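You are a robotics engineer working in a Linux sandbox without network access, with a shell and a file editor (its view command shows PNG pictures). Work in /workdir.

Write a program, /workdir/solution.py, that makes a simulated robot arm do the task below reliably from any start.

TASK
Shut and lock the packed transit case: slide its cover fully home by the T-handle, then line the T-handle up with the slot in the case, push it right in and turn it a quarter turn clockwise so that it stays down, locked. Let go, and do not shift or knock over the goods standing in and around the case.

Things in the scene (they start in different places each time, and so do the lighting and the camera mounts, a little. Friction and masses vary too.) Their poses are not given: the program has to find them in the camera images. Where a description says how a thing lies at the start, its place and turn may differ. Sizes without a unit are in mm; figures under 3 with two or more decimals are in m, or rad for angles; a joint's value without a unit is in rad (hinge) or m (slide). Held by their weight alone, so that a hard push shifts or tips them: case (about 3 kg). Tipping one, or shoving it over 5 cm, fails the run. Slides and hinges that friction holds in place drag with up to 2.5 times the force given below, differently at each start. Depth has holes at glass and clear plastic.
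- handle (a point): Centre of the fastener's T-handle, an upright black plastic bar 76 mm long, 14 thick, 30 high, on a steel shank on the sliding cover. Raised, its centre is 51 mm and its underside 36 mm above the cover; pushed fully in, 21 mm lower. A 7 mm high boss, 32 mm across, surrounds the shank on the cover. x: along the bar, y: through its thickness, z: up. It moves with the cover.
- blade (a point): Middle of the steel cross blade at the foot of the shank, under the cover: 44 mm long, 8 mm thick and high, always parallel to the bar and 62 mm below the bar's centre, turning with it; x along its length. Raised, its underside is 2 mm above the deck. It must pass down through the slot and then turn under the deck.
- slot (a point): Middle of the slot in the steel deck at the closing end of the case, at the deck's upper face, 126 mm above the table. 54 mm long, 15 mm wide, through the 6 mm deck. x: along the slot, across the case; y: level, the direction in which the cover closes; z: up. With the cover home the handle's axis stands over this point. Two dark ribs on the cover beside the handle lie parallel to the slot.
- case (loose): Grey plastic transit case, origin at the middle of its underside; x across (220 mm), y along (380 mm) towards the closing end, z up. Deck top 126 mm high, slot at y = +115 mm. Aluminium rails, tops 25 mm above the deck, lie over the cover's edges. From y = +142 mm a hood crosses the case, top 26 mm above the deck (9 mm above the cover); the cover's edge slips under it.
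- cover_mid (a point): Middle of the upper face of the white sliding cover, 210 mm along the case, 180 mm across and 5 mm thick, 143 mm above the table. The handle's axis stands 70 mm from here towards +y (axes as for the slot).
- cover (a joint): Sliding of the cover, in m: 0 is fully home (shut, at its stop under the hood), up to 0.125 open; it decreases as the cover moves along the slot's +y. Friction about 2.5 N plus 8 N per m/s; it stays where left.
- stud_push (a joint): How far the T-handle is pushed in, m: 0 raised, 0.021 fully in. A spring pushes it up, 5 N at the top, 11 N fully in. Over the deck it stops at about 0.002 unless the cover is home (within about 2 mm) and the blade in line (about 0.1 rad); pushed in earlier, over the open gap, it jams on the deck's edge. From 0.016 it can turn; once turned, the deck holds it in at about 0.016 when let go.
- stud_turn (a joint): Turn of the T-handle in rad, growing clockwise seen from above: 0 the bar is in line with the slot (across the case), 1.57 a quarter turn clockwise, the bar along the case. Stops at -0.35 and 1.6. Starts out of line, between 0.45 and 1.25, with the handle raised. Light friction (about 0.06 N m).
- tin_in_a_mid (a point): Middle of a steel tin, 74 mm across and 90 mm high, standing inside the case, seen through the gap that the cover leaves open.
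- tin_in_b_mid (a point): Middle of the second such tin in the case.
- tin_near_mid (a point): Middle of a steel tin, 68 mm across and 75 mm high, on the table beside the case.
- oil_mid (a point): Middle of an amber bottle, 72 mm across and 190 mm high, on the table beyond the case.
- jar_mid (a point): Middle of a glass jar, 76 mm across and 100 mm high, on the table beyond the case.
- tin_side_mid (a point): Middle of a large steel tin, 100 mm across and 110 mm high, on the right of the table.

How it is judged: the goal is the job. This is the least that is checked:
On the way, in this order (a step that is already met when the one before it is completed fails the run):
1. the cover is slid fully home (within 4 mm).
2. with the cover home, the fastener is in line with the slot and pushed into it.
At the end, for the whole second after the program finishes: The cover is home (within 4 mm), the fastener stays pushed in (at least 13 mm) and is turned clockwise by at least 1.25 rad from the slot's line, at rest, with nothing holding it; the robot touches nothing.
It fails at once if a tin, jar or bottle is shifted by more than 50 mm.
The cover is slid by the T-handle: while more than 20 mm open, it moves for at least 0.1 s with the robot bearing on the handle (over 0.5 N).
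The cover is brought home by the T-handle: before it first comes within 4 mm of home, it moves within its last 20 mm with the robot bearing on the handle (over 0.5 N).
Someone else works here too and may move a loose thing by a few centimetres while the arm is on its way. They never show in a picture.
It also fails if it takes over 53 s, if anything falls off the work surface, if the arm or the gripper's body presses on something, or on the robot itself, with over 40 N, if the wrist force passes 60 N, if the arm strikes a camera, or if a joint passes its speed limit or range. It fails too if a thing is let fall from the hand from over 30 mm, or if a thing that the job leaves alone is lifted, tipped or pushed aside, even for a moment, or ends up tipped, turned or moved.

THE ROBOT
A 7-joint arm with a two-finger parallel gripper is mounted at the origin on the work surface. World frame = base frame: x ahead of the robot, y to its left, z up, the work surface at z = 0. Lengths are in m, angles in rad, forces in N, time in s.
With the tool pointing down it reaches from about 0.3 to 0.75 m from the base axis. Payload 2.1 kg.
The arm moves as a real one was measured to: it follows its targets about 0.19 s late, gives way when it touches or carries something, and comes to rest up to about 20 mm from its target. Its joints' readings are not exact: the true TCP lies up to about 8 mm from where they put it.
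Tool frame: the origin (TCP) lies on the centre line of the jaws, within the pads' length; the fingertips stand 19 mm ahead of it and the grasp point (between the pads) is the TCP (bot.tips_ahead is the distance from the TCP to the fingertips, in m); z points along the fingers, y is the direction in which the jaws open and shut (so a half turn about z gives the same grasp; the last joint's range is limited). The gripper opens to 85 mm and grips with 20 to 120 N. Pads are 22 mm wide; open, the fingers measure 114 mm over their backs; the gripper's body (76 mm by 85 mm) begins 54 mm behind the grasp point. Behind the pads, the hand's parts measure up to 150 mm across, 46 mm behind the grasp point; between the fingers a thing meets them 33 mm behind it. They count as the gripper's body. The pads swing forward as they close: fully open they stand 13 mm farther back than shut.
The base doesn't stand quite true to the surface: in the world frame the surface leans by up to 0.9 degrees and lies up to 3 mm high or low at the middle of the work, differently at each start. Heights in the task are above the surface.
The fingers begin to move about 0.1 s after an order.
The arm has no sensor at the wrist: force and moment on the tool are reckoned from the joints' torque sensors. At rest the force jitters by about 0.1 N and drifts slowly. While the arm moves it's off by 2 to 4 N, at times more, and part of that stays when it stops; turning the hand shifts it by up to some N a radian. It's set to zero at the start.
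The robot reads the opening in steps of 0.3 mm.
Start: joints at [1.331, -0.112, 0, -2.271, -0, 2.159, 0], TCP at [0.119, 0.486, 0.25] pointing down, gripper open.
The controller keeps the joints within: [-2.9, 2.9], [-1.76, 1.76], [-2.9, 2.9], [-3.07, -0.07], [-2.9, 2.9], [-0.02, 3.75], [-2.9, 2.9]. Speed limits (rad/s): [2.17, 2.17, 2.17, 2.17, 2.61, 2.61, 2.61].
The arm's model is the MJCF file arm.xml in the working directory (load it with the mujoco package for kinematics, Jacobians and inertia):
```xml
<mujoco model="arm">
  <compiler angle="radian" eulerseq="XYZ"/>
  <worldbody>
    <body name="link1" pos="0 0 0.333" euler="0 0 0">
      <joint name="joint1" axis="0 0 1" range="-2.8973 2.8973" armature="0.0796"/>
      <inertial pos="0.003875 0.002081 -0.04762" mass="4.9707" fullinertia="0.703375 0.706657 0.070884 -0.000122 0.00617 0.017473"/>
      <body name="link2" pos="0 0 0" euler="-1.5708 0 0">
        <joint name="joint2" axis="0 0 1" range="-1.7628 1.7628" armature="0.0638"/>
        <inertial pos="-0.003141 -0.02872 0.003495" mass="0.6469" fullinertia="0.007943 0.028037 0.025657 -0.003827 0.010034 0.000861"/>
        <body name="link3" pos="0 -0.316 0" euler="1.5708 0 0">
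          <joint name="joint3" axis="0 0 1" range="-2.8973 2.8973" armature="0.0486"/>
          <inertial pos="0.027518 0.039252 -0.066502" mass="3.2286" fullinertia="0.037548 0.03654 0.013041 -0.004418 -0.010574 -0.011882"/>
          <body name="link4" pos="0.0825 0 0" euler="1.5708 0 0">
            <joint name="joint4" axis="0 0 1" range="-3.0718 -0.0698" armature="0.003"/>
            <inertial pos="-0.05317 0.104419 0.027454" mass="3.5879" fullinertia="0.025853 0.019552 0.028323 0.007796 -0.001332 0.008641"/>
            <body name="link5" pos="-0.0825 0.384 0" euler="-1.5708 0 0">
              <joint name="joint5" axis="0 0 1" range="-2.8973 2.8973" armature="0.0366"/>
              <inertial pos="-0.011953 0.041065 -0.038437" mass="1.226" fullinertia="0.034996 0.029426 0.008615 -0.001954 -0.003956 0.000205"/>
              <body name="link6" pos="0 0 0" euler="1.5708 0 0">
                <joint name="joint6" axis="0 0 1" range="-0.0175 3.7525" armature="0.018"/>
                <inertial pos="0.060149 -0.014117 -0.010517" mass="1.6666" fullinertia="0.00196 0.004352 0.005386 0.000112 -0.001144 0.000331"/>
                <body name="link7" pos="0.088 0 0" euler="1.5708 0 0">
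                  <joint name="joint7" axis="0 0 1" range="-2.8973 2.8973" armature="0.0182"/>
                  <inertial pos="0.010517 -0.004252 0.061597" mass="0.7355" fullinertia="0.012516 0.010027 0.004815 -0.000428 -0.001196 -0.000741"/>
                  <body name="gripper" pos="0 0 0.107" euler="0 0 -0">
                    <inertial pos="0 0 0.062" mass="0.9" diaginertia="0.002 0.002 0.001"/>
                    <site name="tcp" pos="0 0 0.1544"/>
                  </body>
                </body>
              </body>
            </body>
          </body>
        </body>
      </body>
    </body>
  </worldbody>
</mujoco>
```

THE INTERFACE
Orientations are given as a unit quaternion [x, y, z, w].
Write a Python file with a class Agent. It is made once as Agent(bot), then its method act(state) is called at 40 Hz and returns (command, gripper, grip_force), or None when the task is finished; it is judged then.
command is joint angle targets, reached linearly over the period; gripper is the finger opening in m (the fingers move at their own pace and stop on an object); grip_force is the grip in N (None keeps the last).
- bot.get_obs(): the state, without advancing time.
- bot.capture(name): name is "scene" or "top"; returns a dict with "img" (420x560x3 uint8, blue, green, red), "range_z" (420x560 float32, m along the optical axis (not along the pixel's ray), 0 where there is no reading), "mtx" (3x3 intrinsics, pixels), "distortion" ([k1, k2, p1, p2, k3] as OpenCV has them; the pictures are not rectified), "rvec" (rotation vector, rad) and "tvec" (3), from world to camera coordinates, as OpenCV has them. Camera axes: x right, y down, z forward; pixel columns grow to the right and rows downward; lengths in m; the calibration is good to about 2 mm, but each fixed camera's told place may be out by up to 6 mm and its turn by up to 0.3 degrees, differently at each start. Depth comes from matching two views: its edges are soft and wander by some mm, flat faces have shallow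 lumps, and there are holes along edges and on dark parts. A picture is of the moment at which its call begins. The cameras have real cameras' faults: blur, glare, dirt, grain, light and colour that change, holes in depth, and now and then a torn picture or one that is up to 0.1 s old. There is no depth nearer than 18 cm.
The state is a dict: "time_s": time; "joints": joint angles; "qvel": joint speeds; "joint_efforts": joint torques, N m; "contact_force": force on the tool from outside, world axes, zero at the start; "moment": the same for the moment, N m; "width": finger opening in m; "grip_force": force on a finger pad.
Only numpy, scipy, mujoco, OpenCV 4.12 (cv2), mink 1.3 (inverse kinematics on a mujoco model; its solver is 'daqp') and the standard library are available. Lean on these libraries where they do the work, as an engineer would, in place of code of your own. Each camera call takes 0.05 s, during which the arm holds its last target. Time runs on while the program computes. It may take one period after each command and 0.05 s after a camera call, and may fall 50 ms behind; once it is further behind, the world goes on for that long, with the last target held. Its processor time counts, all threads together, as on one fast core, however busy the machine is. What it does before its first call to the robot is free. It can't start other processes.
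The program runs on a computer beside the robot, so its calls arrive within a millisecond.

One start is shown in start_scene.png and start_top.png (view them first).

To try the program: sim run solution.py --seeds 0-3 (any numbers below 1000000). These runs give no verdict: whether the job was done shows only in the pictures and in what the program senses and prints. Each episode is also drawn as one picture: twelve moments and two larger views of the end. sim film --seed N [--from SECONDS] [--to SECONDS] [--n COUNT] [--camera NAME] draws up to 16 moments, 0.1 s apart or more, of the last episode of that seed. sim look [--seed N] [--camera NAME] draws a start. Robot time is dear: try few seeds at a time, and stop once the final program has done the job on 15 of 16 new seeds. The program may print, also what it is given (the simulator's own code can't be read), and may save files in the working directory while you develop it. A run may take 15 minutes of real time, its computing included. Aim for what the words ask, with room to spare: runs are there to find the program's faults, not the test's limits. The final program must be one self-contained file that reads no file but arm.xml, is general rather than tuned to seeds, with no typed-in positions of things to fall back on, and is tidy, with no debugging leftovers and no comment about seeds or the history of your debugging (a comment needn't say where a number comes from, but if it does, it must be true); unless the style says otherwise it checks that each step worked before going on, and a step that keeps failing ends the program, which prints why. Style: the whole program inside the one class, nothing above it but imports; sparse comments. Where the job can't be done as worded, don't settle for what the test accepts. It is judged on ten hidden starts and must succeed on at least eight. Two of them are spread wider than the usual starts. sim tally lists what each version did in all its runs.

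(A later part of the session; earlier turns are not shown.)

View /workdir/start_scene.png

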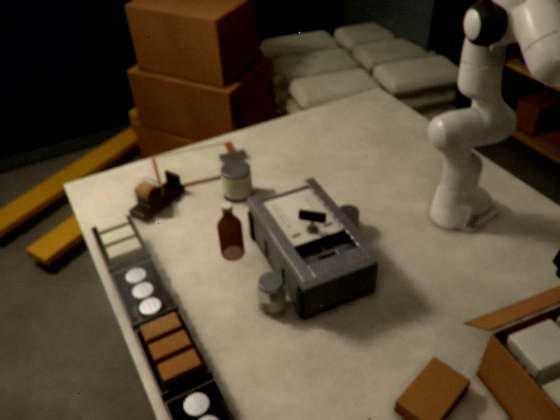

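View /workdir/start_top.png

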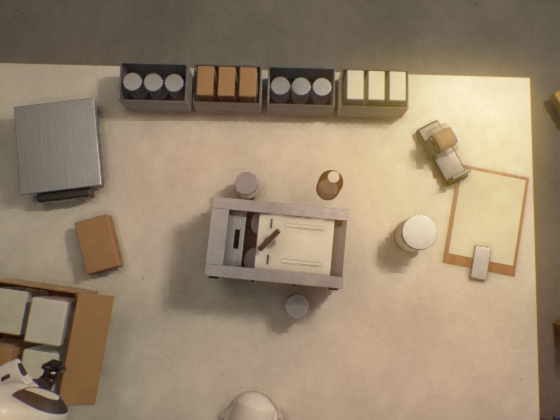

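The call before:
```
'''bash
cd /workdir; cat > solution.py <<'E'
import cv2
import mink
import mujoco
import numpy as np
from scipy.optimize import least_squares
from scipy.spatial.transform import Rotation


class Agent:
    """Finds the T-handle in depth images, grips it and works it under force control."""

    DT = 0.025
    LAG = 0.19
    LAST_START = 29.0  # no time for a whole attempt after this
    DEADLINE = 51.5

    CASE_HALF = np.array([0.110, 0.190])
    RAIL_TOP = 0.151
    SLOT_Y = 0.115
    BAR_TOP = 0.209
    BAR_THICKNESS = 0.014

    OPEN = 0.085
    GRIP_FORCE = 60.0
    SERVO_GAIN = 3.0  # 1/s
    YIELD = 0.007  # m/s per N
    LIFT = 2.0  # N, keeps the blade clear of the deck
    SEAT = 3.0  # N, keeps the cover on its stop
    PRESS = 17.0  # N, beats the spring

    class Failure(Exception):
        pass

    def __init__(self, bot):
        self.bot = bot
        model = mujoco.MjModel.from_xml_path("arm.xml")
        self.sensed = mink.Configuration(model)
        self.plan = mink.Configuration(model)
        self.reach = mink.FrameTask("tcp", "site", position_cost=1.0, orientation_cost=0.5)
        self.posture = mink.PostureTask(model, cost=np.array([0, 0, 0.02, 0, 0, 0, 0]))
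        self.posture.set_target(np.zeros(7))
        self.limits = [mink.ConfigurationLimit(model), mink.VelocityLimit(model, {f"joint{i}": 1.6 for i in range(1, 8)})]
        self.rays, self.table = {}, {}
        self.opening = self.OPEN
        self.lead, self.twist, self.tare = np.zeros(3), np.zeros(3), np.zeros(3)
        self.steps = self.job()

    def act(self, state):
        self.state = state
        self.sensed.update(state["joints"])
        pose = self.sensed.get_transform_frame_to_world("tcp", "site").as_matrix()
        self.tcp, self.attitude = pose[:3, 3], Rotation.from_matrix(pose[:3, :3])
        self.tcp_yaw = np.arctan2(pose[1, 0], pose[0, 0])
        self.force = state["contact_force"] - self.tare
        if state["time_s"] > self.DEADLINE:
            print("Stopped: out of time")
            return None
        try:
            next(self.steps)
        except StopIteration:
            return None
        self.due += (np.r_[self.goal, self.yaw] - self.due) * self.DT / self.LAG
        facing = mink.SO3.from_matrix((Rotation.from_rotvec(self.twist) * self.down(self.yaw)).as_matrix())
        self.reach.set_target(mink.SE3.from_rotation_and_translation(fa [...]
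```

```text
0.25513566910250557 0.0735327206498006 0.7800576012884115 0.2551356691025055 [ 0.56960601 -0.12355841  0.20673787] 0.20517979549113843 [np.int64(0), np.int64(0)]
0.5962806540056105 0.08762043965679484 0.8596406931823763 0.5962806540056105 [0.62526683 0.20381467 0.21803902] 0.20644240515386458 [np.int64(0), np.int64(0)]
0.3821981059373486 0.08538584001828473 0.7872817143352242 0.3821981059373485 [0.5450226  0.00404829 0.20541707] 0.20687867562457596 [np.int64(0), np.int64(0)]
6.1775609583441184 0.10148415825477121 1.0030925345113337 -0.10562434883546734 [ 0.63932416 -0.07560332  0.20734429] 0.20659036070869127 [np.int64(0), np.int64(0)]
5.903079213613664 0.10052984426982194 0.6525914077465356 -0.3801060935659225 [ 0.6167094  -0.07695364  0.21148268] 0.2054508086052365 [np.int64(0), np.int64(0)]
6.1291382978284386 0.07041049079824963 0.6892955536577665 -0.15404700935114768 [0.52270058 0.13070402 0.21172664] 0.2068844919807752 [np.int64(0), np.int64(0)]
seed 1: ran (43.5 s)
  peaks (forces smoothed over 0.04 s; joint_speed as a share of its limit): {'wrist_N': 18.15, 'joint_speed': 0.44}
  printed:
    case [ 0.5557 -0.0235  0.3856]
    t 0.5 gap 0.0856 turn 0.759 height 0.2072 [0.5449 0.0039 0.2054]
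    approach   t 0.5 pos -214.0 606.4 42.2 turn 2.196 lead -0 0 0 F -0.0 0.1 -0.0 Mz 0.01 tilt -4 3 w 85.5
    bared 0
    bared 0
    grip       t 6.5 pos -0.2 0.1 -3.5 turn 0.760 lead 0 -1 5 F -0.7 -0.9 1.8 Mz -0.15 tilt -1 1 w 84.9
    slide_home t 9.4 pos -2.8 -4.3 -3.8 turn 0.766 lead -3 2 12 F 0.1 -0.5 -1.5 Mz -0.13 tilt -1 2 w 13.1
    Step failed: the cover met no stop
    withdraw   t 14.6 pos 2.2 101.5 -3.6 turn 0.761 lead -2 21 8 F 0.3 -7.1 -2.3 Mz -0.20 tilt -1 5 w 13.1
    survey     t 18.9 pos -199.9 610.3 104.9 turn 2.265 lead -14 -4 7 F 3.1 -2.6 0.1 Mz -0.02 tilt 1 -5 w 84.9
    case [ 5.498e-01 -1.000e-04  3.740e-01]
    t 19.4 gap 0.0008 turn 0.790 height 0.2078 [0.51   0.107  0.2061]
    approach   t 19.4 pos -221.6 504.1 104.5 turn 2.204 lead -4 -9 7 F 4.8 -3.8 -1.1 Mz -0.10 tilt 2 -5 w 84.9
    bared 0
    bared 0
    grip       t 25.2 pos 1.2 -0.3 -1.8 turn 0.793 lead -0 0 9 F 1.3 0.3 0.0 Mz -0.03 tilt -1 -3 w 84.9
    slide_home t 28.1 pos -3.8 -5.1 -0.9 turn 0.790 lead -3 -1 10 F 0.2 -0.1 -1.7 Mz -0.13 tilt -1 -3 w 13.1
    line_up    t 29.4 pos -3.8 -4.3 -1.0 turn 0.788 lead -3 19 8 F -0.1 -7.5 -2.4 Mz -0.15 tilt -1 -3 w 13.1
    push_in    t 31.5 pos -8.2 -15.2 -0.9 turn -0.002 lead 3 -0 4 F 0.4 -3.3 -2.0 Mz -0.10 tilt -0 -2 w 13.1
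    lock       t 33.4 pos -9.3 -14.6 -22.7 turn -0.002 lead -11 6 -22 F -3.1 -3.5 18.0 Mz 0.04 tilt -5 -26 w 13.1
    withdraw   t 37.5 pos 4.8 -0.8 -16.9 turn 1.570 lead -1 3 5 F 3.7 -0.6 -0.2 Mz -0.17 tilt 2 -45 w 13.1
    survey     t 41.7 pos -216.5 501.2 104.7 turn 2.264 lead -10 -6 7 F 1.4 -2.7 0.7 Mz 0.01 tilt 7 9 w 84.9
    case [5.494e-01 4.000e-04 3.737e-01]
    t 42.2 gap 0.0010 turn 1.571 height 0.1913 [0.5094 0.1073 0.2061]
    The case is shut and locked.
    end        t 42.2 pos -224.3 505.0 104.7 turn 2.207 lead -2 -10 7 F 2.8 -2.7 0.1 Mz -0.01 tilt 7 9 w 84.9
    logs/23089688802.pkl
seed 1 drawn, picture: /workdir/pics/film_8_1.png
1 run
approach   t 0.5 pos -214.0 606.4  42.2 turn 2.196 lead  -0   0   0 F -0.0  0.1 -0.0 Mz 0.01 tilt  -4   3 w 85.5
approach   t 0.7 pos -214.0 606.3  41.9 turn 2.196 lead   0   0  17 F  0.2 -0.0  0.0 Mz -0.03 tilt  -5   3 w 84.9
approach   t 0.9 pos -212.9 607.9  46.2 turn 2.196 lead  -1  -1  43 F  0.1  0.7 -1.4 Mz 0.05 tilt  -1   1 w 84.9
approach   t 1.1 pos -211.6 609.7  72.0 turn 2.196 lead  -2  -3  38 F  0.6  0.5 -0.3 Mz -0.01 tilt   1  -1 w 84.9
approach   t 1.3 pos -211.4 609.9  99.4 turn 2.196 lead   2  -6  12 F  0.9  0.7  1.3 Mz 0.00 tilt   8  -6 w 84.9
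approach   t 1.5 pos -209.3 607.8 104.8 turn 2.202 lead  26 -22   4 F -0.6  1.1  1.0 Mz 0.03 tilt  10  -7 w 84.9
approach   t 1.7 pos -187.1 590.6 104.4 turn 2.265 lead  47 -41  -0 F -0.5  1.4 -0.2 Mz 0.01 tilt  10  -6 w 84.9
approach   t 1.9 pos -144.8 551.2 100.2 turn -0.739 lead  58 -58  -3 F -0.2  1.6  0.5 Mz 0.06 tilt   4  -1 w 84.9
approach   t 2.1 pos -94.1 492.0  92.9 turn -0.548 lead  59 -76  -3 F -0.9  0.9 -0.8 Mz 0.02 tilt  -3   9 w 84.9
approach   t 2.3 pos -43.0 415.4  85.2 turn -0.320 lead  46 -92  -4 F -0.8  1.8  0.4 Mz 0.09 tilt  -2  11 w 84.9
approach   t 2.5 pos  -3.5 323.6  76.6 turn -0.075 lead  27 -97  -3 F -0.8  1.9 -0.7 Mz 0.10 tilt  -1  11 w 84.9
approach   t 2.7 pos  17.1 226.4  68.3 turn 0.166 lead   9 -90  -2 F -0.9  1.4 -0.6 Mz 0.06 tilt   1  12 w 84.9
approach   t 2.9 pos  19.2 136.5  61.0 turn 0.384 lead  -2 -72  -1 F -1.5  1.6  0.0 Mz 0.03 tilt   2  12 w 84.9
approach   t 3.1 pos   9.6  64.9  55.3 turn 0.559 lead  -4 -46   1 F -2.9  1.8  0.3 Mz -0.04 tilt   4  12 w 84.9
approach   t 3.3 pos  -2.3  18.5  51.6 turn 0.677 lead   2 -18   3 F -2.6  1.5 -0.1 Mz -0.06 tilt   5  13 w 84.9
approach   t 3.5 pos  -8.2   0.1  50.0 turn 0.729 lead   8  -0   5 F -2.6  2.4  0.7 Mz -0.04 tilt   5  13 w 84.9
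approach   t 3.7 pos  -7.8   0.7  50.2 turn 0.737 lead  11   1   7 F -2.1  3.3 -0.4 Mz -0.00 tilt   5  13 w 84.9
approach   t 3.9 pos  -5.1   2.0  52.1 turn 0.743 lead  13  -1   7 F -2.4  4.1 -1.0 Mz -0.03 tilt   3   8 w 84.9
approach   t 4.4 pos   0.4   1.3  55.6 turn 0.756 lead   8  -0   4 F -2.9  4.0 -1.1 Mz -0.06 tilt  -0  -1 w 84.9
approach   t 4.6 pos   0.5   1.3  55.4 turn 0.756 lead   8  -1   4 F  0.1 -0.2 -0.1 Mz -0.07 tilt  -0  -0 w 84.9
approach   t 4.8 pos   0.8   1.2  54.8 turn 0.757 lead   7  -1  -4 F -0.0  0.1  0.6 Mz -0.07 tilt  -0  -1 w 84.9
approach   t 5.0 pos   2.9   0.3  49.6 turn 0.757 lead   4  -1 -14 F  0.0 -1.3  1.3 Mz -0.12 tilt  -1  -1 w 84.9
approach   t 5.2 pos   5.2  -0.6  35.7 turn 0.758 lead  -1   0 -18 F  0.8 -0.6  2.6 Mz -0.03 tilt  -1  -0 w 84.9
approach   t 5.4 pos   3.9  -0.1  16.4 turn 0.758 lead  -2  -0 -12 F  0.5 -1.0  1.8 Mz -0.07 tilt   0   3 w 84.9
approach   t 5.6 pos   1.4   0.8   1.9 turn 0.758 lead  -1  -1  -3 F  0.4 -1.4  1.5 Mz -0.10 tilt   0   4 w 84.9
approach   t 5.8 pos  -0.3   0.8  -3.5 turn 0.759 lead   0  -2   3 F -0.5 -1.0  1.8 Mz -0.13 tilt  -0   3 w 84.9
approach   t 6.0 pos  -0.2   0.2  -3.5 turn 0.760 lead   0  -1   4 F -0.7 -0.8  1.9 Mz -0.16 tilt  -1   1 w 84.9
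grip       t 6.5 pos  -0.2   0.1  -3.5 turn 0.760 lead   0  -1   5 F -0.6 -0.8  1.9 Mz -0.16 tilt  -1   1 w 84.9
grip       t 6.7 pos  -0.2   0.1  -3.5 turn 0.760 lead   0  -1   5 F  0.0 -0.0 -0.1 Mz -0.14 tilt  -1   1 w 84.9
grip       t 6.9 pos  -0.2   0.1  -3.5 turn 0.760 lead   0  -1   5 F  0.1  0.2 -0.1 Mz -0.14 tilt  -1   1 w 70.9
grip       t 7.1 pos  -0.2   0.1  -3.5 turn 0.760 lead   0  -1   5 F  0.2  0.0 -0.0 Mz -0.14 tilt  -1   1 w 53.8
grip       t 7.3 pos  -0.2   0.1  -3.5 turn 0.760 lead   1  -1   5 F  0.1 -0.0 -0.0 Mz -0.15 tilt  -1   1 w 48.2
grip       t 7.5 pos  -0.1   0.1  -3.5 turn 0.760 lead   1  -1   5 F  0.0  0.1  0.1 Mz -0.15 tilt  -1   1 w 42.6
grip       t 7.7 pos  -0.1   0.1  -3.5 turn 0.760 lead   1  -1   5 F  0.1  0.0  0.0 Mz -0.14 tilt  -1   1 w 37.0
grip       t 7.9 pos  -0.1   0.1  -3.5 turn 0.760 lead   1  -1   5 F  0.1 -0.0  0.0 Mz -0.15 tilt  -1   1 w 31.4
grip       t 8.1 pos  -0.1   0.1  -3.5 turn 0.760 lead   1  -1   5 F  0.1 -0.0  0.1 Mz -0.14 tilt  -1   1 w 25.8
grip       t 8.3 pos  -0.9  -1.6  -3.5 turn 0.764 lead  -1   1   5 F -2.7 -0.2  1.0 Mz -0.17 tilt  -1   1 w 20.2
grip       t 8.5 pos  -2.4  -3.9  -4.0 turn 0.769 lead  -4   2   5 F -2.6 -1.1  2.0 Mz -0.12 tilt  -0   2 w 14.6
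grip       t 8.7 pos  -2.9  -4.3  -3.9 turn 0.769 lead  -4   2   5 F -0.1 -0.2  1.1 Mz -0.08 tilt  -1   2 w 13.1
grip       t 8.9 pos  -2.9  -4.3  -3.9 turn 0.769 lead  -4   2   5 F -0.1 -0.2  1.3 Mz -0.08 tilt  -1   2 w 13.1
grip       t 9.1 pos  -2.9  -4.3  -3.9 turn 0.769 lead  -4   2   9 F  0.1 -0.3  0.2 Mz -0.07 tilt  -1   2 w 13.1
grip       t 9.3 pos  -2.8  -4.3  -3.8 turn 0.768 lead  -3   1  11 F  0.3 -0.4 -1.3 Mz -0.11 tilt  -1   2 w 13.1
slide_home t 9.5 pos  -2.8  -4.3  -3.8 turn 0.765 lead  -3   4  12 F  0.2 -0.8 -1.6 Mz -0.17 tilt  -1   2 w 13.1
slide_home t 9.7 pos  -2.8  -4.2  -3.8 turn 0.764 lead  -3  11  12 F  0.3 -1.8 -2.2 Mz -0.17 tilt  -1   2 w 13.1
slide_home t 9.9 pos  -2.8  -3.9  -3.8 turn 0.764 lead  -2  18  11 F  0.2 -4.9 -2.7 Mz -0.21 tilt  -1   2 w 13.1
slide_home t 10.1 pos  -2.8  -1.7  -3.8 turn 0.760 lead  -2  20  10 F  0.3 -6.1 -2.2 Mz -0.28 tilt  -1   2 w 13.1
slide_home t 10.3 pos  -2.9   3.1  -3.8 turn 0.752 lead  -1  19  10 F  0.7 -6.6 -2.7 Mz -0.27 tilt  -0   2 w 13.1
slide_home t 10.5 pos  -2.8   7.0  -3.8 turn 0.745 lead  -0  20  10 F  0.9 -6.1 -1.6 Mz -0.20 tilt  -0   2 w 13.1
slide_home t 10.7 pos  -2.8  10.8  -3.8 turn 0.741 lead   1  23  10 F  0.2 -6.5 -2.2 Mz -0.22 tilt   0   3 w 13.1
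slide_home t 10.9 pos  -2.6  16.8  -3.8 turn 0.745 lead   1  23  10 F  0.9 -6.5 -1.8 Mz -0.04 tilt   0   4 w 13.1
slide_home t 11.1 pos  -2.5  23.2  -3.7 turn 0.750 lead   1  23  10 F  0.4 -6.0 -2.2 Mz 0.08 tilt   1   5 w 13.1
slide_home t 11.3 pos  -2.4  29.6  -3.7 turn 0.755 lead   0  22   9 F -1.1 -6.9 -2.3 Mz -0.06 tilt   1   6 w 13.1
slide_home t 11.5 pos  -2.3  36.0  -3.7 turn 0.758 lead  -0  22   9 F  0.1 -7.3 -1.8 Mz -0.02 tilt   1   6 w 13.1
slide_home t 11.7 pos  -2.3  41.9  -3.7 turn 0.760 lead   0  22   9 F -0.2 -7.0 -2.5 Mz -0.04 tilt   1   6 w 13.1
slide_home t 11.9 pos  -2.2  47.8  -3.7 turn 0.760 lead  -1  22   8 F -0.9 -7.3 -2.2 Mz -0.09 tilt   1   6 w 13.1
slide_home t 12.1 pos  -2.3  54.0  -3.7 turn 0.759 lead  -1  21   9 F  0.0 -7.4 -1.6 Mz -0.08 tilt   1   5 w 13.1
slide_home t 12.3 pos  -2.3  60.0  -3.7 turn 0.759 lead  -1  22   9 F  0.0 -6.5 -1.5 Mz -0.07 tilt   1   4 w 13.1
slide_home t 12.5 pos  -2.2  66.3  -3.6 turn 0.759 lead  -2  20  10 F -0.1 -6.1 -1.0 Mz -0.07 tilt   1   5 w 13.1
slide_home t 12.7 pos  -2.2  71.2  -3.6 turn 0.759 lead  -1  18  11 F  0.5 -5.0 -1.1 Mz -0.02 tilt   1   5 w 13.1
slide_home t 12.9 pos  -2.1  74.7  -3.6 turn 0.759 lead  -1  18  11 F  0.1 -5.2 -2.3 Mz -0.04 tilt   1   5 w 13.1
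slide_home t 13.1 pos  -2.1  78.2  -3.6 turn 0.759 lead  -1  19  11 F  0.1 -5.7 -2.2 Mz -0.05 tilt   1   6 w 13.1
slide_home t 13.3 pos  -1.9  80.4  -3.6 turn 0.760 lead  -1  20  11 F  0.1 -7.3 -2.2 Mz -0.05 tilt   0   5 w 13.1
slide_home t 13.5 pos  -1.6  82.1  -3.6 turn 0.761 lead  -1  22  11 F  0.7 -7.6 -1.8 Mz -0.03 tilt  -1   5 w 13.1
slide_home t 13.7 pos  -1.0  85.7  -3.6 turn 0.761 lead  -1  22  10 F  0.7 -7.6 -2.3 Mz -0.07 tilt  -1   5 w 13.1
slide_home t 13.9 pos  -0.2  89.7  -3.6 turn 0.762 lead  -0  21   9 F  0.9 -6.9 -3.0 Mz -0.06 tilt  -1   5 w 13.1
slide_home t 14.1 pos   0.5  93.1  -3.6 turn 0.762 lead  -0  22   8 F  0.3 -6.9 -1.9 Mz -0.12 tilt  -1   5 w 13.1
slide_home t 14.3 pos   1.2  96.2  -3.6 turn 0.762 lead  -0  22   9 F  0.3 -7.1 -1.6 Mz -0.15 tilt  -1   5 w 13.1
slide_home t 14.5 pos   1.9  99.6  -3.6 turn 0.761 lead  -1  22   9 F -0.4 -7.2 -2.3 Mz -0.24 tilt  -1   5 w 13.1
withdraw   t 14.7 pos   2.4 103.3  -3.6 turn 0.760 lead  -1  16   7 F  0.5 -6.6 -1.9 Mz -0.19 tilt  -1   4 w 13.1
withdraw   t 14.9 pos   2.5 104.2  -3.7 turn 0.759 lead  -1   9   6 F  0.1 -5.9 -0.5 Mz -0.20 tilt  -1   4 w 13.1
withdraw   t 15.1 pos   2.5 104.1  -3.7 turn 0.760 lead  -1   3   5 F  0.1 -4.2 -0.2 Mz -0.20 tilt  -1   4 w 13.1
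withdraw   t 15.3 pos   2.4 103.8  -3.7 turn 0.760 lead  -1   0   5 F  0.2 -1.4  0.0 Mz -0.19 tilt  -1   4 w 13.1
withdraw   t 15.5 pos   2.3 103.8  -3.8 turn 0.760 lead  -1   0   5 F  1.0 -0.2 -0.8 Mz -0.07 tilt  -1   4 w 26.4
withdraw   t 15.7 pos   2.4 103.8  -3.8 turn 0.760 lead  -1   0   5 F  1.0  0.0 -1.0 Mz -0.08 tilt  -2   3 w 56.3
withdraw   t 15.9 pos   2.5 103.8  -3.8 turn 0.760 lead  -1   0   5 F  0.8  0.1 -1.1 Mz -0.08 tilt  -2   3 w 83.7
withdraw   t 16.1 pos   2.5 103.8  -3.8 turn 0.760 lead  -1   0  10 F  0.7  0.2 -1.2 Mz -0.10 tilt  -2   3 w 84.9
withdraw   t 16.3 pos   2.7 103.8  -2.7 turn 0.760 lead  -1   0  31 F  0.9  0.7 -1.9 Mz -0.06 tilt  -2   1 w 84.9
withdraw   t 16.5 pos   4.9 103.4  12.5 turn 0.760 lead  -4   1  50 F  0.4 -0.1 -2.6 Mz -0.12 tilt  -4 -14 w 84.9
withdraw   t 16.7 pos   5.7 103.2  47.4 turn 0.761 lead  -4   1  48 F -0.3 -0.1 -0.3 Mz -0.18 tilt  -5 -20 w 84.9
withdraw   t 16.9 pos   5.3 103.3  83.9 turn 0.761 lead  -4   1  30 F  1.4 -0.1 -1.1 Mz -0.04 tilt  -5 -26 w 84.9
withdraw   t 17.1 pos   4.7 103.4 104.9 turn 0.761 lead  -2   7   7 F  1.1 -0.6  0.7 Mz -0.09 tilt  -6 -28 w 84.9
withdraw   t 17.3 pos   2.8 108.1 106.3 turn 0.752 lead   3  36   6 F  0.6 -1.5  0.0 Mz -0.10 tilt  -4 -16 w 84.9
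withdraw   t 17.5 pos   6.7 138.6 106.1 turn 0.668 lead   1  64   6 F  1.5 -2.1 -0.4 Mz -0.07 tilt  -3 -13 w 84.9
withdraw   t 17.7 pos  10.4 199.3 106.0 turn 0.503 lead -11  82   6 F  2.1 -1.9 -1.2 Mz -0.01 tilt  -2 -13 w 84.9
withdraw   t 17.9 pos   4.1 279.8 105.9 turn 0.278 lead -30  88   6 F  2.4 -2.7 -1.1 Mz -0.04 tilt  -1 -12 w 84.9
withdraw   t 18.1 pos -18.3 369.1 105.8 turn 0.017 lead -47  81   6 F  2.1 -1.3 -0.0 Mz 0.04 tilt   1 -11 w 84.9
withdraw   t 18.3 pos -57.5 455.0 105.6 turn -0.253 lead -58  64   7 F  4.0 -1.2 -0.7 Mz 0.11 tilt   1  -9 w 84.9
withdraw   t 18.5 pos -107.0 526.5 105.3 turn -0.504 lead -56  41   7 F  3.2 -2.0 -0.9 Mz 0.02 tilt   1  -7 w 84.9
withdraw   t 18.7 pos -156.3 577.2 104.5 turn -0.712 lead -43  19   8 F  4.1 -2.7 -0.7 Mz -0.06 tilt   1  -5 w 84.9
withdraw   t 18.9 pos -193.7 606.2 104.7 turn 2.288 lead -20   0   7 F  3.4 -2.7 -0.6 Mz -0.05 tilt   1  -5 w 84.9
approach   t 19.5 pos -221.6 504.1 104.5 turn 2.203 lead   3 -14   6 F  4.5 -3.9 -1.2 Mz -0.10 tilt   2  -5 w 84.9
approach   t 19.7 pos -216.8 500.3 104.0 turn 2.216 lead  27 -31   3 F  2.3 -1.7 -1.5 Mz 0.04 tilt   2  -4 w 84.9
approach   t 19.9 pos -189.7 477.6 102.2 turn 2.299 lead  46 -49  -1 F  2.7 -1.3 -1.0 Mz 0.07 tilt  -1  -0 w 84.9
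approach   t 20.1 pos -144.7 432.1  98.9 turn -0.664 lead  53 -65  -6 F  3.7 -0.7 -0.2 Mz 0.10 tilt  -5   5 w 84.9
approach   t 20.3 pos -93.5 368.6  92.8 turn -0.423 lead  48 -80  -9 F  3.1 -1.3 -1.0 Mz 0.08 tilt  -7  10 w 84.9
approach   t 20.5 pos -46.1 289.8  83.1 turn -0.149 lead  33 -88  -8 F  3.7 -1.6  0.5 Mz 0.06 tilt  -5  12 w 84.9
approach   t 20.7 pos -13.2 202.1  73.3 turn 0.130 lead  15 -83  -7 F  1.8 -1.5 -0.4 Mz 0.02 tilt  -3  14 w 84.9
approach   t 20.9 pos   2.0 118.2  64.9 turn 0.384 lead   2 -65  -5 F  1.9 -0.9  0.0 Mz 0.05 tilt  -1  15 w 84.9
approach   t 21.1 pos   3.6  51.1  58.6 turn 0.586 lead  -2 -39  -2 F  1.1 -1.9 -1.1 Mz -0.10 tilt   0  16 w 84.9
approach   t 21.3 pos  -0.1   9.3  54.6 turn 0.715 lead   0  -9   0 F  1.2 -1.3 -0.2 Mz -0.07 tilt   1  16 w 84.9
approach   t 21.5 pos  -2.0  -3.2  53.3 turn 0.760 lead   2   3   2 F  0.9 -0.3 -0.1 Mz -0.07 tilt   2  16 w 84.9
approach   t 21.7 pos  -1.6  -1.8  53.4 turn 0.767 lead   3   5   3 F  0.7  0.0 -0.2 Mz -0.09 tilt   2  15 w 84.9
approach   t 22.2 pos   1.1   0.8  53.4 turn 0.780 lead   0   3   3 F  0.7 -0.3 -0.6 Mz -0.12 tilt  -0   6 w 84.9
approach   t 22.4 pos   1.1   0.8  53.4 turn 0.780 lead  -0   3   3 F  0.0  0.1 -0.1 Mz -0.12 tilt  -0   6 w 84.9
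approach   t 22.6 pos   1.3   0.7  52.7 turn 0.782 lead  -1   3  -4 F -0.2  0.4  0.6 Mz -0.12 tilt  -1   4 w 84.9
approach   t 22.8 pos   0.4   0.9  47.3 turn 0.786 lead  -1   2 -12 F  1.0 -0.2  0.9 Mz -0.08 tilt  -1  -1 w 84.9
approach   t 23.0 pos  -1.6   1.2  35.3 turn 0.788 lead   2   1 -17 F  0.2  1.4  1.0 Mz -0.04 tilt  -2  -4 w 84.9
approach   t 23.2 pos  -2.1   1.3  18.3 turn 0.789 lead   3   0 -14 F  1.8 -0.3 -0.0 Mz -0.00 tilt  -2  -2 w 84.9
approach   t 23.4 pos  -1.0   1.1   3.1 turn 0.789 lead   3  -0  -5 F  1.1 -0.2 -0.3 Mz -0.05 tilt  -2   1 w 84.9
approach   t 23.6 pos   0.3   0.9  -4.2 turn 0.789 lead   2  -0   3 F  1.0  0.5 -0.2 Mz -0.03 tilt  -2   3 w 84.9
approach   t 23.8 pos   0.6   0.8  -4.6 turn 0.789 lead   2  -0   4 F  1.3  0.2  0.0 Mz -0.03 tilt  -2   2 w 84.9
approach   t 24.0 pos   0.6   0.6  -4.5 turn 0.789 lead   1  -1   6 F  1.1  0.5 -0.1 Mz -0.02 tilt  -2   2 w 84.9
approach   t 24.2 pos   0.5  -0.0  -4.5 turn 0.790 lead   1  -0   7 F  0.8  0.5 -0.0 Mz -0.04 tilt  -2   2 w 84.9
approach   t 24.4 pos   0.5  -0.3  -4.5 turn 0.792 lead   1   0   9 F  0.7  0.7 -0.1 Mz -0.06 tilt  -1   2 w 84.9
approach   t 24.6 pos   0.5  -0.3  -4.5 turn 0.793 lead   1   0  10 F  0.8  0.8 -0.2 Mz -0.04 tilt  -0   2 w 84.9
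approach   t 24.8 pos   0.7  -0.2  -3.7 turn 0.793 lead   0   0  11 F  0.7  0.8 -0.2 Mz -0.05 tilt  -0   1 w 84.9
grip       t 25.3 pos   1.2  -0.3  -1.8 turn 0.793 lead  -0   0   9 F  1.2  0.3 -0.1 Mz -0.02 tilt  -1  -3 w 84.9
grip       t 25.5 pos   1.2  -0.3  -1.8 turn 0.793 lead  -0   1   9 F  0.0  0.1 -0.2 Mz -0.04 tilt  -1  -3 w 78.4
grip       t 25.7 pos   1.1  -0.3  -1.8 turn 0.793 lead  -0   1   9 F  0.1  0.1 -0.1 Mz -0.02 tilt  -1  -3 w 58.2
grip       t 25.9 pos   1.2  -0.3  -1.8 turn 0.793 lead  -0   1   9 F  0.2  0.1 -0.1 Mz -0.02 tilt  -1  -3 w 50.4
grip       t 26.1 pos   1.2  -0.3  -1.8 turn 0.793 lead   0   1   9 F  0.1  0.1 -0.1 Mz -0.03 tilt  -1  -3 w 44.8
grip       t 26.3 pos   1.2  -0.3  -1.8 turn 0.793 lead   0   1   9 F  0.2  0.0 -0.1 Mz -0.02 tilt  -1  -3 w 39.2
grip       t 26.5 pos   1.2  -0.3  -1.8 turn 0.793 lead   0   1   9 F  0.1  0.1 -0.2 Mz -0.02 tilt  -1  -3 w 33.6
grip       t 26.7 pos   1.2  -0.3  -1.7 turn 0.793 lead  -0   1   9 F -3.2 -1.3  1.9 Mz 0.00 tilt  -1  -3 w 28.0
grip       t 26.9 pos  -0.8  -2.4  -1.3 turn 0.797 lead  -4   1   9 F -3.7 -1.7  1.1 Mz -0.02 tilt  -1  -3 w 22.4
grip       t 27.1 pos  -3.1  -4.3  -1.2 turn 0.802 lead  -5   0   8 F -1.4 -2.4 -0.4 Mz -0.03 tilt  -1  -2 w 16.8
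grip       t 27.3 pos  -3.8  -5.0  -0.9 turn 0.797 lead  -4  -1   8 F  0.8 -0.4 -1.8 Mz -0.01 tilt  -1  -3 w 13.1
grip       t 27.5 pos  -3.8  -5.0  -1.0 turn 0.793 lead  -4  -1   8 F  0.0 -0.5 -1.8 Mz -0.09 tilt  -1  -3 w 13.1
grip       t 27.7 pos  -3.8  -5.0  -1.0 turn 0.791 lead  -4  -2   8 F  0.1 -0.3 -1.6 Mz -0.12 tilt  -1  -3 w 13.1
grip       t 27.9 pos  -3.8  -5.1  -0.9 turn 0.790 lead  -3  -2   9 F  0.1 -0.0 -1.4 Mz -0.13 tilt  -1  -3 w 13.1
slide_home t 28.1 pos  -3.8  -5.1  -0.9 turn 0.790 lead  -3  -1  10 F  0.2 -0.1 -1.7 Mz -0.13 tilt  -1  -3 w 13.1
slide_home t 28.3 pos  -3.8  -5.1  -0.9 turn 0.790 lead  -3   2  10 F  0.3 -0.1 -1.9 Mz -0.13 tilt  -1  -3 w 13.1
slide_home t 28.5 pos  -3.8  -5.0  -0.9 turn 0.790 lead  -3   6  10 F  0.1 -0.8 -2.1 Mz -0.13 tilt  -1  -3 w 13.1
slide_home t 28.7 pos  -3.8  -4.9  -0.9 turn 0.789 lead  -3   9  10 F -0.3 -2.1 -2.4 Mz -0.14 tilt  -1  -3 w 13.1
slide_home t 28.9 pos  -3.7  -4.7  -0.9 turn 0.789 lead  -3  13   9 F -0.3 -3.4 -2.5 Mz -0.14 tilt  -1  -3 w 13.1
slide_home t 29.1 pos  -3.8  -4.6  -1.0 turn 0.789 lead  -3  16   9 F -0.0 -4.9 -2.2 Mz -0.12 tilt  -1  -3 w 13.1
slide_home t 29.3 pos  -3.8  -4.4  -1.0 turn 0.788 lead  -3  19   8 F -0.1 -6.9 -2.4 Mz -0.15 tilt  -1  -3 w 13.1
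line_up    t 29.5 pos  -3.8  -4.2  -1.0 turn 0.788 lead  -3  15   8 F  0.1 -8.1 -2.2 Mz -0.14 tilt  -1  -3 w 13.1
line_up    t 29.7 pos  -3.8  -4.3  -1.0 turn 0.783 lead  -3   9   8 F -0.8 -7.9 -1.7 Mz -0.25 tilt  -1  -2 w 13.1
line_up    t 29.9 pos  -4.4  -5.2  -1.0 turn 0.718 lead  -5   6   9 F -1.1 -5.4 -1.0 Mz -0.20 tilt  -1  -2 w 13.1
line_up    t 30.1 pos  -5.5  -6.7  -1.0 turn 0.598 lead  -6   5  11 F -1.4 -4.0 -0.6 Mz -0.21 tilt  -0  -2 w 13.1
line_up    t 30.3 pos  -6.6  -8.5  -0.9 turn 0.454 lead  -5   5  10 F -0.6 -4.1 -2.6 Mz -0.14 tilt  -0  -2 w 13.1
line_up    t 30.5 pos  -7.4 -10.5  -0.9 turn 0.308 lead  -3   5  10 F  0.5 -4.6 -1.4 Mz -0.02 tilt  -0  -2 w 13.1
line_up    t 30.7 pos  -7.8 -12.4  -0.9 turn 0.175 lead  -4   5  11 F -0.4 -4.5 -1.6 Mz -0.01 tilt  -0  -2 w 13.1
line_up    t 30.9 pos  -8.1 -14.0  -0.9 turn 0.072 lead  -3   3  11 F  1.1 -5.5 -3.0 Mz -0.11 tilt  -0  -2 w 13.1
line_up    t 31.1 pos  -8.3 -14.9  -0.9 turn 0.011 lead   0   1   9 F  2.2 -4.4 -4.4 Mz -0.10 tilt  -0  -2 w 13.1
line_up    t 31.3 pos  -8.3 -15.2  -0.9 turn -0.002 lead   3   1   5 F  1.2 -3.7 -3.7 Mz -0.09 tilt  -0  -2 w 13.1
push_in    t 31.5 pos  -8.2 -15.3  -0.9 turn -0.002 lead   4  -0   3 F  0.5 -3.2 -2.0 Mz -0.10 tilt  -0  -2 w 13.1
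push_in    t 31.7 pos  -8.2 -15.3  -1.0 turn -0.002 lead   3   0  -3 F -1.0 -2.7  0.7 Mz -0.07 tilt  -0  -2 w 13.1
push_in    t 31.9 pos  -8.2 -15.3  -1.2 turn -0.002 lead   1   1  -9 F -2.4 -2.4  4.5 Mz -0.06 tilt  -0  -2 w 13.1
push_in    t 32.1 pos  -8.5 -15.2  -3.5 turn -0.002 lead  -1   2 -12 F -1.1 -2.5  5.1 Mz -0.08 tilt  -1  -7 w 13.1
push_in    t 32.3 pos  -8.8 -15.2  -6.9 turn -0.002 lead  -2   2 -15 F -0.5 -2.3  6.6 Mz -0.10 tilt  -3 -14 w 13.1
push_in    t 32.5 pos  -9.0 -15.1 -10.4 turn -0.002 lead  -2   4 -17 F -0.4 -1.4  8.2 Mz -0.05 tilt  -4 -18 w 13.1
push_in    t 32.7 pos  -9.2 -15.0 -14.5 turn -0.002 lead  -3   6 -19 F -0.7 -2.1  9.8 Mz -0.08 tilt  -4 -20 w 13.1
push_in    t 32.9 pos  -9.3 -14.9 -18.6 turn -0.002 lead  -3   7 -21 F -0.1 -2.6 10.5 Mz -0.07 tilt  -4 -23 w 13.1
push_in    t 33.1 pos  -9.5 -14.8 -22.5 turn -0.003 lead  -4   7 -23 F -0.9 -2.8 11.2 Mz -0.11 tilt  -5 -25 w 13.1
push_in    t 33.3 pos  -9.2 -14.6 -22.7 turn -0.002 lead  -9   6 -22 F -3.3 -3.4 18.2 Mz 0.06 tilt  -5 -26 w 13.1
lock       t 33.5 pos  -9.4 -14.6 -22.8 turn -0.003 lead -13   3 -21 F -2.0 -3.3 17.0 Mz 0.07 tilt  -5 -28 w 13.1
lock       t 33.7 pos  -9.7 -14.8 -22.8 turn 0.000 lead -14  -1 -22 F -0.4 -1.5 16.5 Mz 0.14 tilt  -5 -33 w 13.1
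lock       t 33.9 pos  -9.8 -14.6 -22.8 turn 0.040 lead -14  -1 -22 F -0.1  1.1 16.7 Mz 0.21 tilt  -0 -36 w 13.1
lock       t 34.1 pos  -9.7 -13.4 -22.8 turn 0.136 lead -13  -1 -23 F  1.0  1.3 16.7 Mz 0.19 tilt   2 -37 w 13.1
lock       t 34.3 pos  -9.3 -11.6 -22.8 turn 0.267 lead -12  -0 -22 F -0.3  1.4 17.5 Mz 0.11 tilt   2 -37 w 13.1
lock       t 34.5 pos  -8.6  -9.6 -22.8 turn 0.417 lead -12   1 -23 F  0.8  2.2 15.9 Mz 0.13 tilt   2 -38 w 13.1
lock       t 34.7 pos  -7.7  -7.5 -22.8 turn 0.580 lead -12   2 -25 F  1.5  2.0 14.2 Mz 0.12 tilt   2 -41 w 13.1
lock       t 34.9 pos  -6.3  -5.5 -22.7 turn 0.752 lead  -9   2 -29 F  2.7  1.5 14.3 Mz 0.11 tilt   1 -45 w 13.1
lock       t 35.1 pos  -4.7  -3.7 -22.8 turn 0.928 lead  -8   3 -29 F  2.9  3.3 17.3 Mz 0.13 tilt   0 -50 w 13.1
lock       t 35.3 pos  -2.9  -2.2 -22.8 turn 1.097 lead  -6   4 -28 F  3.4  0.4 16.6 Mz -0.01 tilt  -1 -55 w 13.1
lock       t 35.5 pos  -0.8  -1.3 -22.7 turn 1.250 lead  -5   4 -28 F  1.6  1.2 18.0 Mz -0.10 tilt  -1 -57 w 13.1
lock       t 35.7 pos   1.1  -0.8 -22.6 turn 1.379 lead  -5   5 -28 F  1.4  1.3 18.2 Mz -0.14 tilt  -1 -58 w 13.1
lock       t 35.9 pos   2.5  -0.5 -22.6 turn 1.478 lead  -5   6 -26 F  1.1  0.3 18.2 Mz -0.18 tilt  -1 -59 w 13.1
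lock       t 36.1 pos   3.7  -0.5 -22.6 turn 1.542 lead  -5   7 -25 F  0.2 -0.0 16.7 Mz -0.22 tilt  -1 -59 w 13.1
lock       t 36.3 pos   4.1  -0.4 -22.6 turn 1.568 lead  -5   7 -25 F -0.1  0.4 17.1 Mz -0.28 tilt  -1 -59 w 13.1
lock       t 36.5 pos   4.1  -0.4 -22.6 turn 1.569 lead  -5   8 -25 F -0.1  0.0 17.0 Mz -0.28 tilt  -1 -59 w 13.1
lock       t 36.7 pos   4.1  -0.4 -22.6 turn 1.569 lead  -6   8 -19 F -0.1  0.0 16.6 Mz -0.28 tilt  -1 -59 w 13.1
lock       t 36.9 pos   4.2  -0.4 -22.4 turn 1.569 lead  -6   7 -11 F  0.9 -1.0 12.1 Mz -0.27 tilt  -1 -59 w 13.1
lock       t 37.1 pos   4.4  -0.4 -21.1 turn 1.569 lead  -5   5  -4 F  0.7 -1.4 10.4 Mz -0.25 tilt  -0 -56 w 13.1
lock       t 37.3 pos   4.8  -0.6 -17.7 turn 1.569 lead  -4   4   0 F  0.1 -0.9  9.2 Mz -0.20 tilt   1 -48 w 13.1
withdraw   t 37.5 pos   4.8  -0.8 -16.9 turn 1.570 lead  -1   3   5 F  3.7 -0.6 -0.2 Mz -0.17 tilt   2 -45 w 13.1
withdraw   t 37.7 pos   5.2  -0.9 -16.8 turn 1.570 lead   3   2   4 F  1.8 -0.5 -0.0 Mz -0.17 tilt   3 -40 w 13.1
withdraw   t 37.9 pos   5.5  -0.9 -17.3 turn 1.570 lead   3   2   4 F  0.4  2.2 -0.6 Mz -0.26 tilt   4 -34 w 19.0
withdraw   t 38.1 pos   5.2  -0.9 -18.7 turn 1.570 lead   3   2   6 F  0.1  1.8 -0.7 Mz -0.26 tilt   4 -31 w 48.8
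withdraw   t 38.3 pos   5.2  -0.8 -18.8 turn 1.570 lead   3   2   6 F  0.5  1.8 -0.8 Mz -0.24 tilt   4 -31 w 77.1
withdraw   t 38.5 pos   5.2  -0.9 -18.7 turn 1.570 lead   3   2   7 F  0.4  1.5 -0.7 Mz -0.24 tilt   4 -31 w 84.9
withdraw   t 38.7 pos   5.8  -1.0 -17.8 turn 1.570 lead   3   2  28 F  0.2  1.9 -0.7 Mz -0.24 tilt   4 -31 w 84.9
withdraw   t 38.9 pos   9.3  -1.4  -5.0 turn 1.570 lead  -1   3  54 F  0.7  1.4 -1.4 Mz -0.22 tilt   6 -24 w 84.9
withdraw   t 39.1 pos  12.4  -1.6  30.9 turn 1.570 lead  -4   3  58 F  1.2  2.2 -0.3 Mz -0.21 tilt   7 -23 w 84.9
withdraw   t 39.3 pos  12.4  -1.3  75.6 turn 1.570 lead  -4   2  40 F  0.7  2.2  0.2 Mz -0.23 tilt   7 -29 w 84.9
withdraw   t 39.5 pos  11.4  -0.9 106.4 turn 1.570 lead  -3   3   5 F -0.1  1.6  1.4 Mz -0.28 tilt   7 -34 w 84.9
withdraw   t 39.7 pos   9.0   2.2 109.5 turn 1.565 lead   1  20   2 F -0.1  1.0 -0.0 Mz -0.27 tilt   9 -21 w 84.9
withdraw   t 39.9 pos  11.3  21.3 106.3 turn 1.500 lead  -0  42   5 F -0.0  0.1  0.4 Mz -0.25 tilt  11 -14 w 84.9
withdraw   t 40.1 pos  14.5  62.5 106.0 turn 1.336 lead  -7  60   6 F -0.6  0.9 -0.1 Mz -0.26 tilt  12 -11 w 84.9
withdraw   t 40.3 pos  13.5 122.5 105.9 turn 1.091 lead -19  70   6 F -0.2  0.1 -0.7 Mz -0.17 tilt  13  -9 w 84.9
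withdraw   t 40.5 pos   3.0 195.2 105.7 turn 0.787 lead -34  72   6 F  0.5 -1.0 -0.4 Mz -0.07 tilt  13  -5 w 84.9
withdraw   t 40.7 pos -20.8 272.8 104.3 turn 0.448 lead -48  65   7 F -0.3 -1.6 -1.1 Mz -0.07 tilt  13  -0 w 84.9
withdraw   t 40.9 pos -58.4 346.3 103.3 turn 0.100 lead -55  51   8 F  0.7 -2.3 -0.1 Mz -0.04 tilt  11   4 w 84.9
withdraw   t 41.1 pos -104.8 408.2 103.9 turn -0.231 lead -53  35   8 F  2.3 -2.5  0.2 Mz 0.01 tilt  10   6 w 84.9
withdraw   t 41.3 pos -151.8 454.4 104.4 turn -0.518 lead -43  19   7 F  0.7 -2.0 -0.1 Mz 0.06 tilt   9   7 w 84.9
withdraw   t 41.5 pos -191.1 484.9 104.6 turn -0.739 lead -28   6   7 F  2.5 -1.4 -0.6 Mz 0.07 tilt   8   8 w 84.9
```

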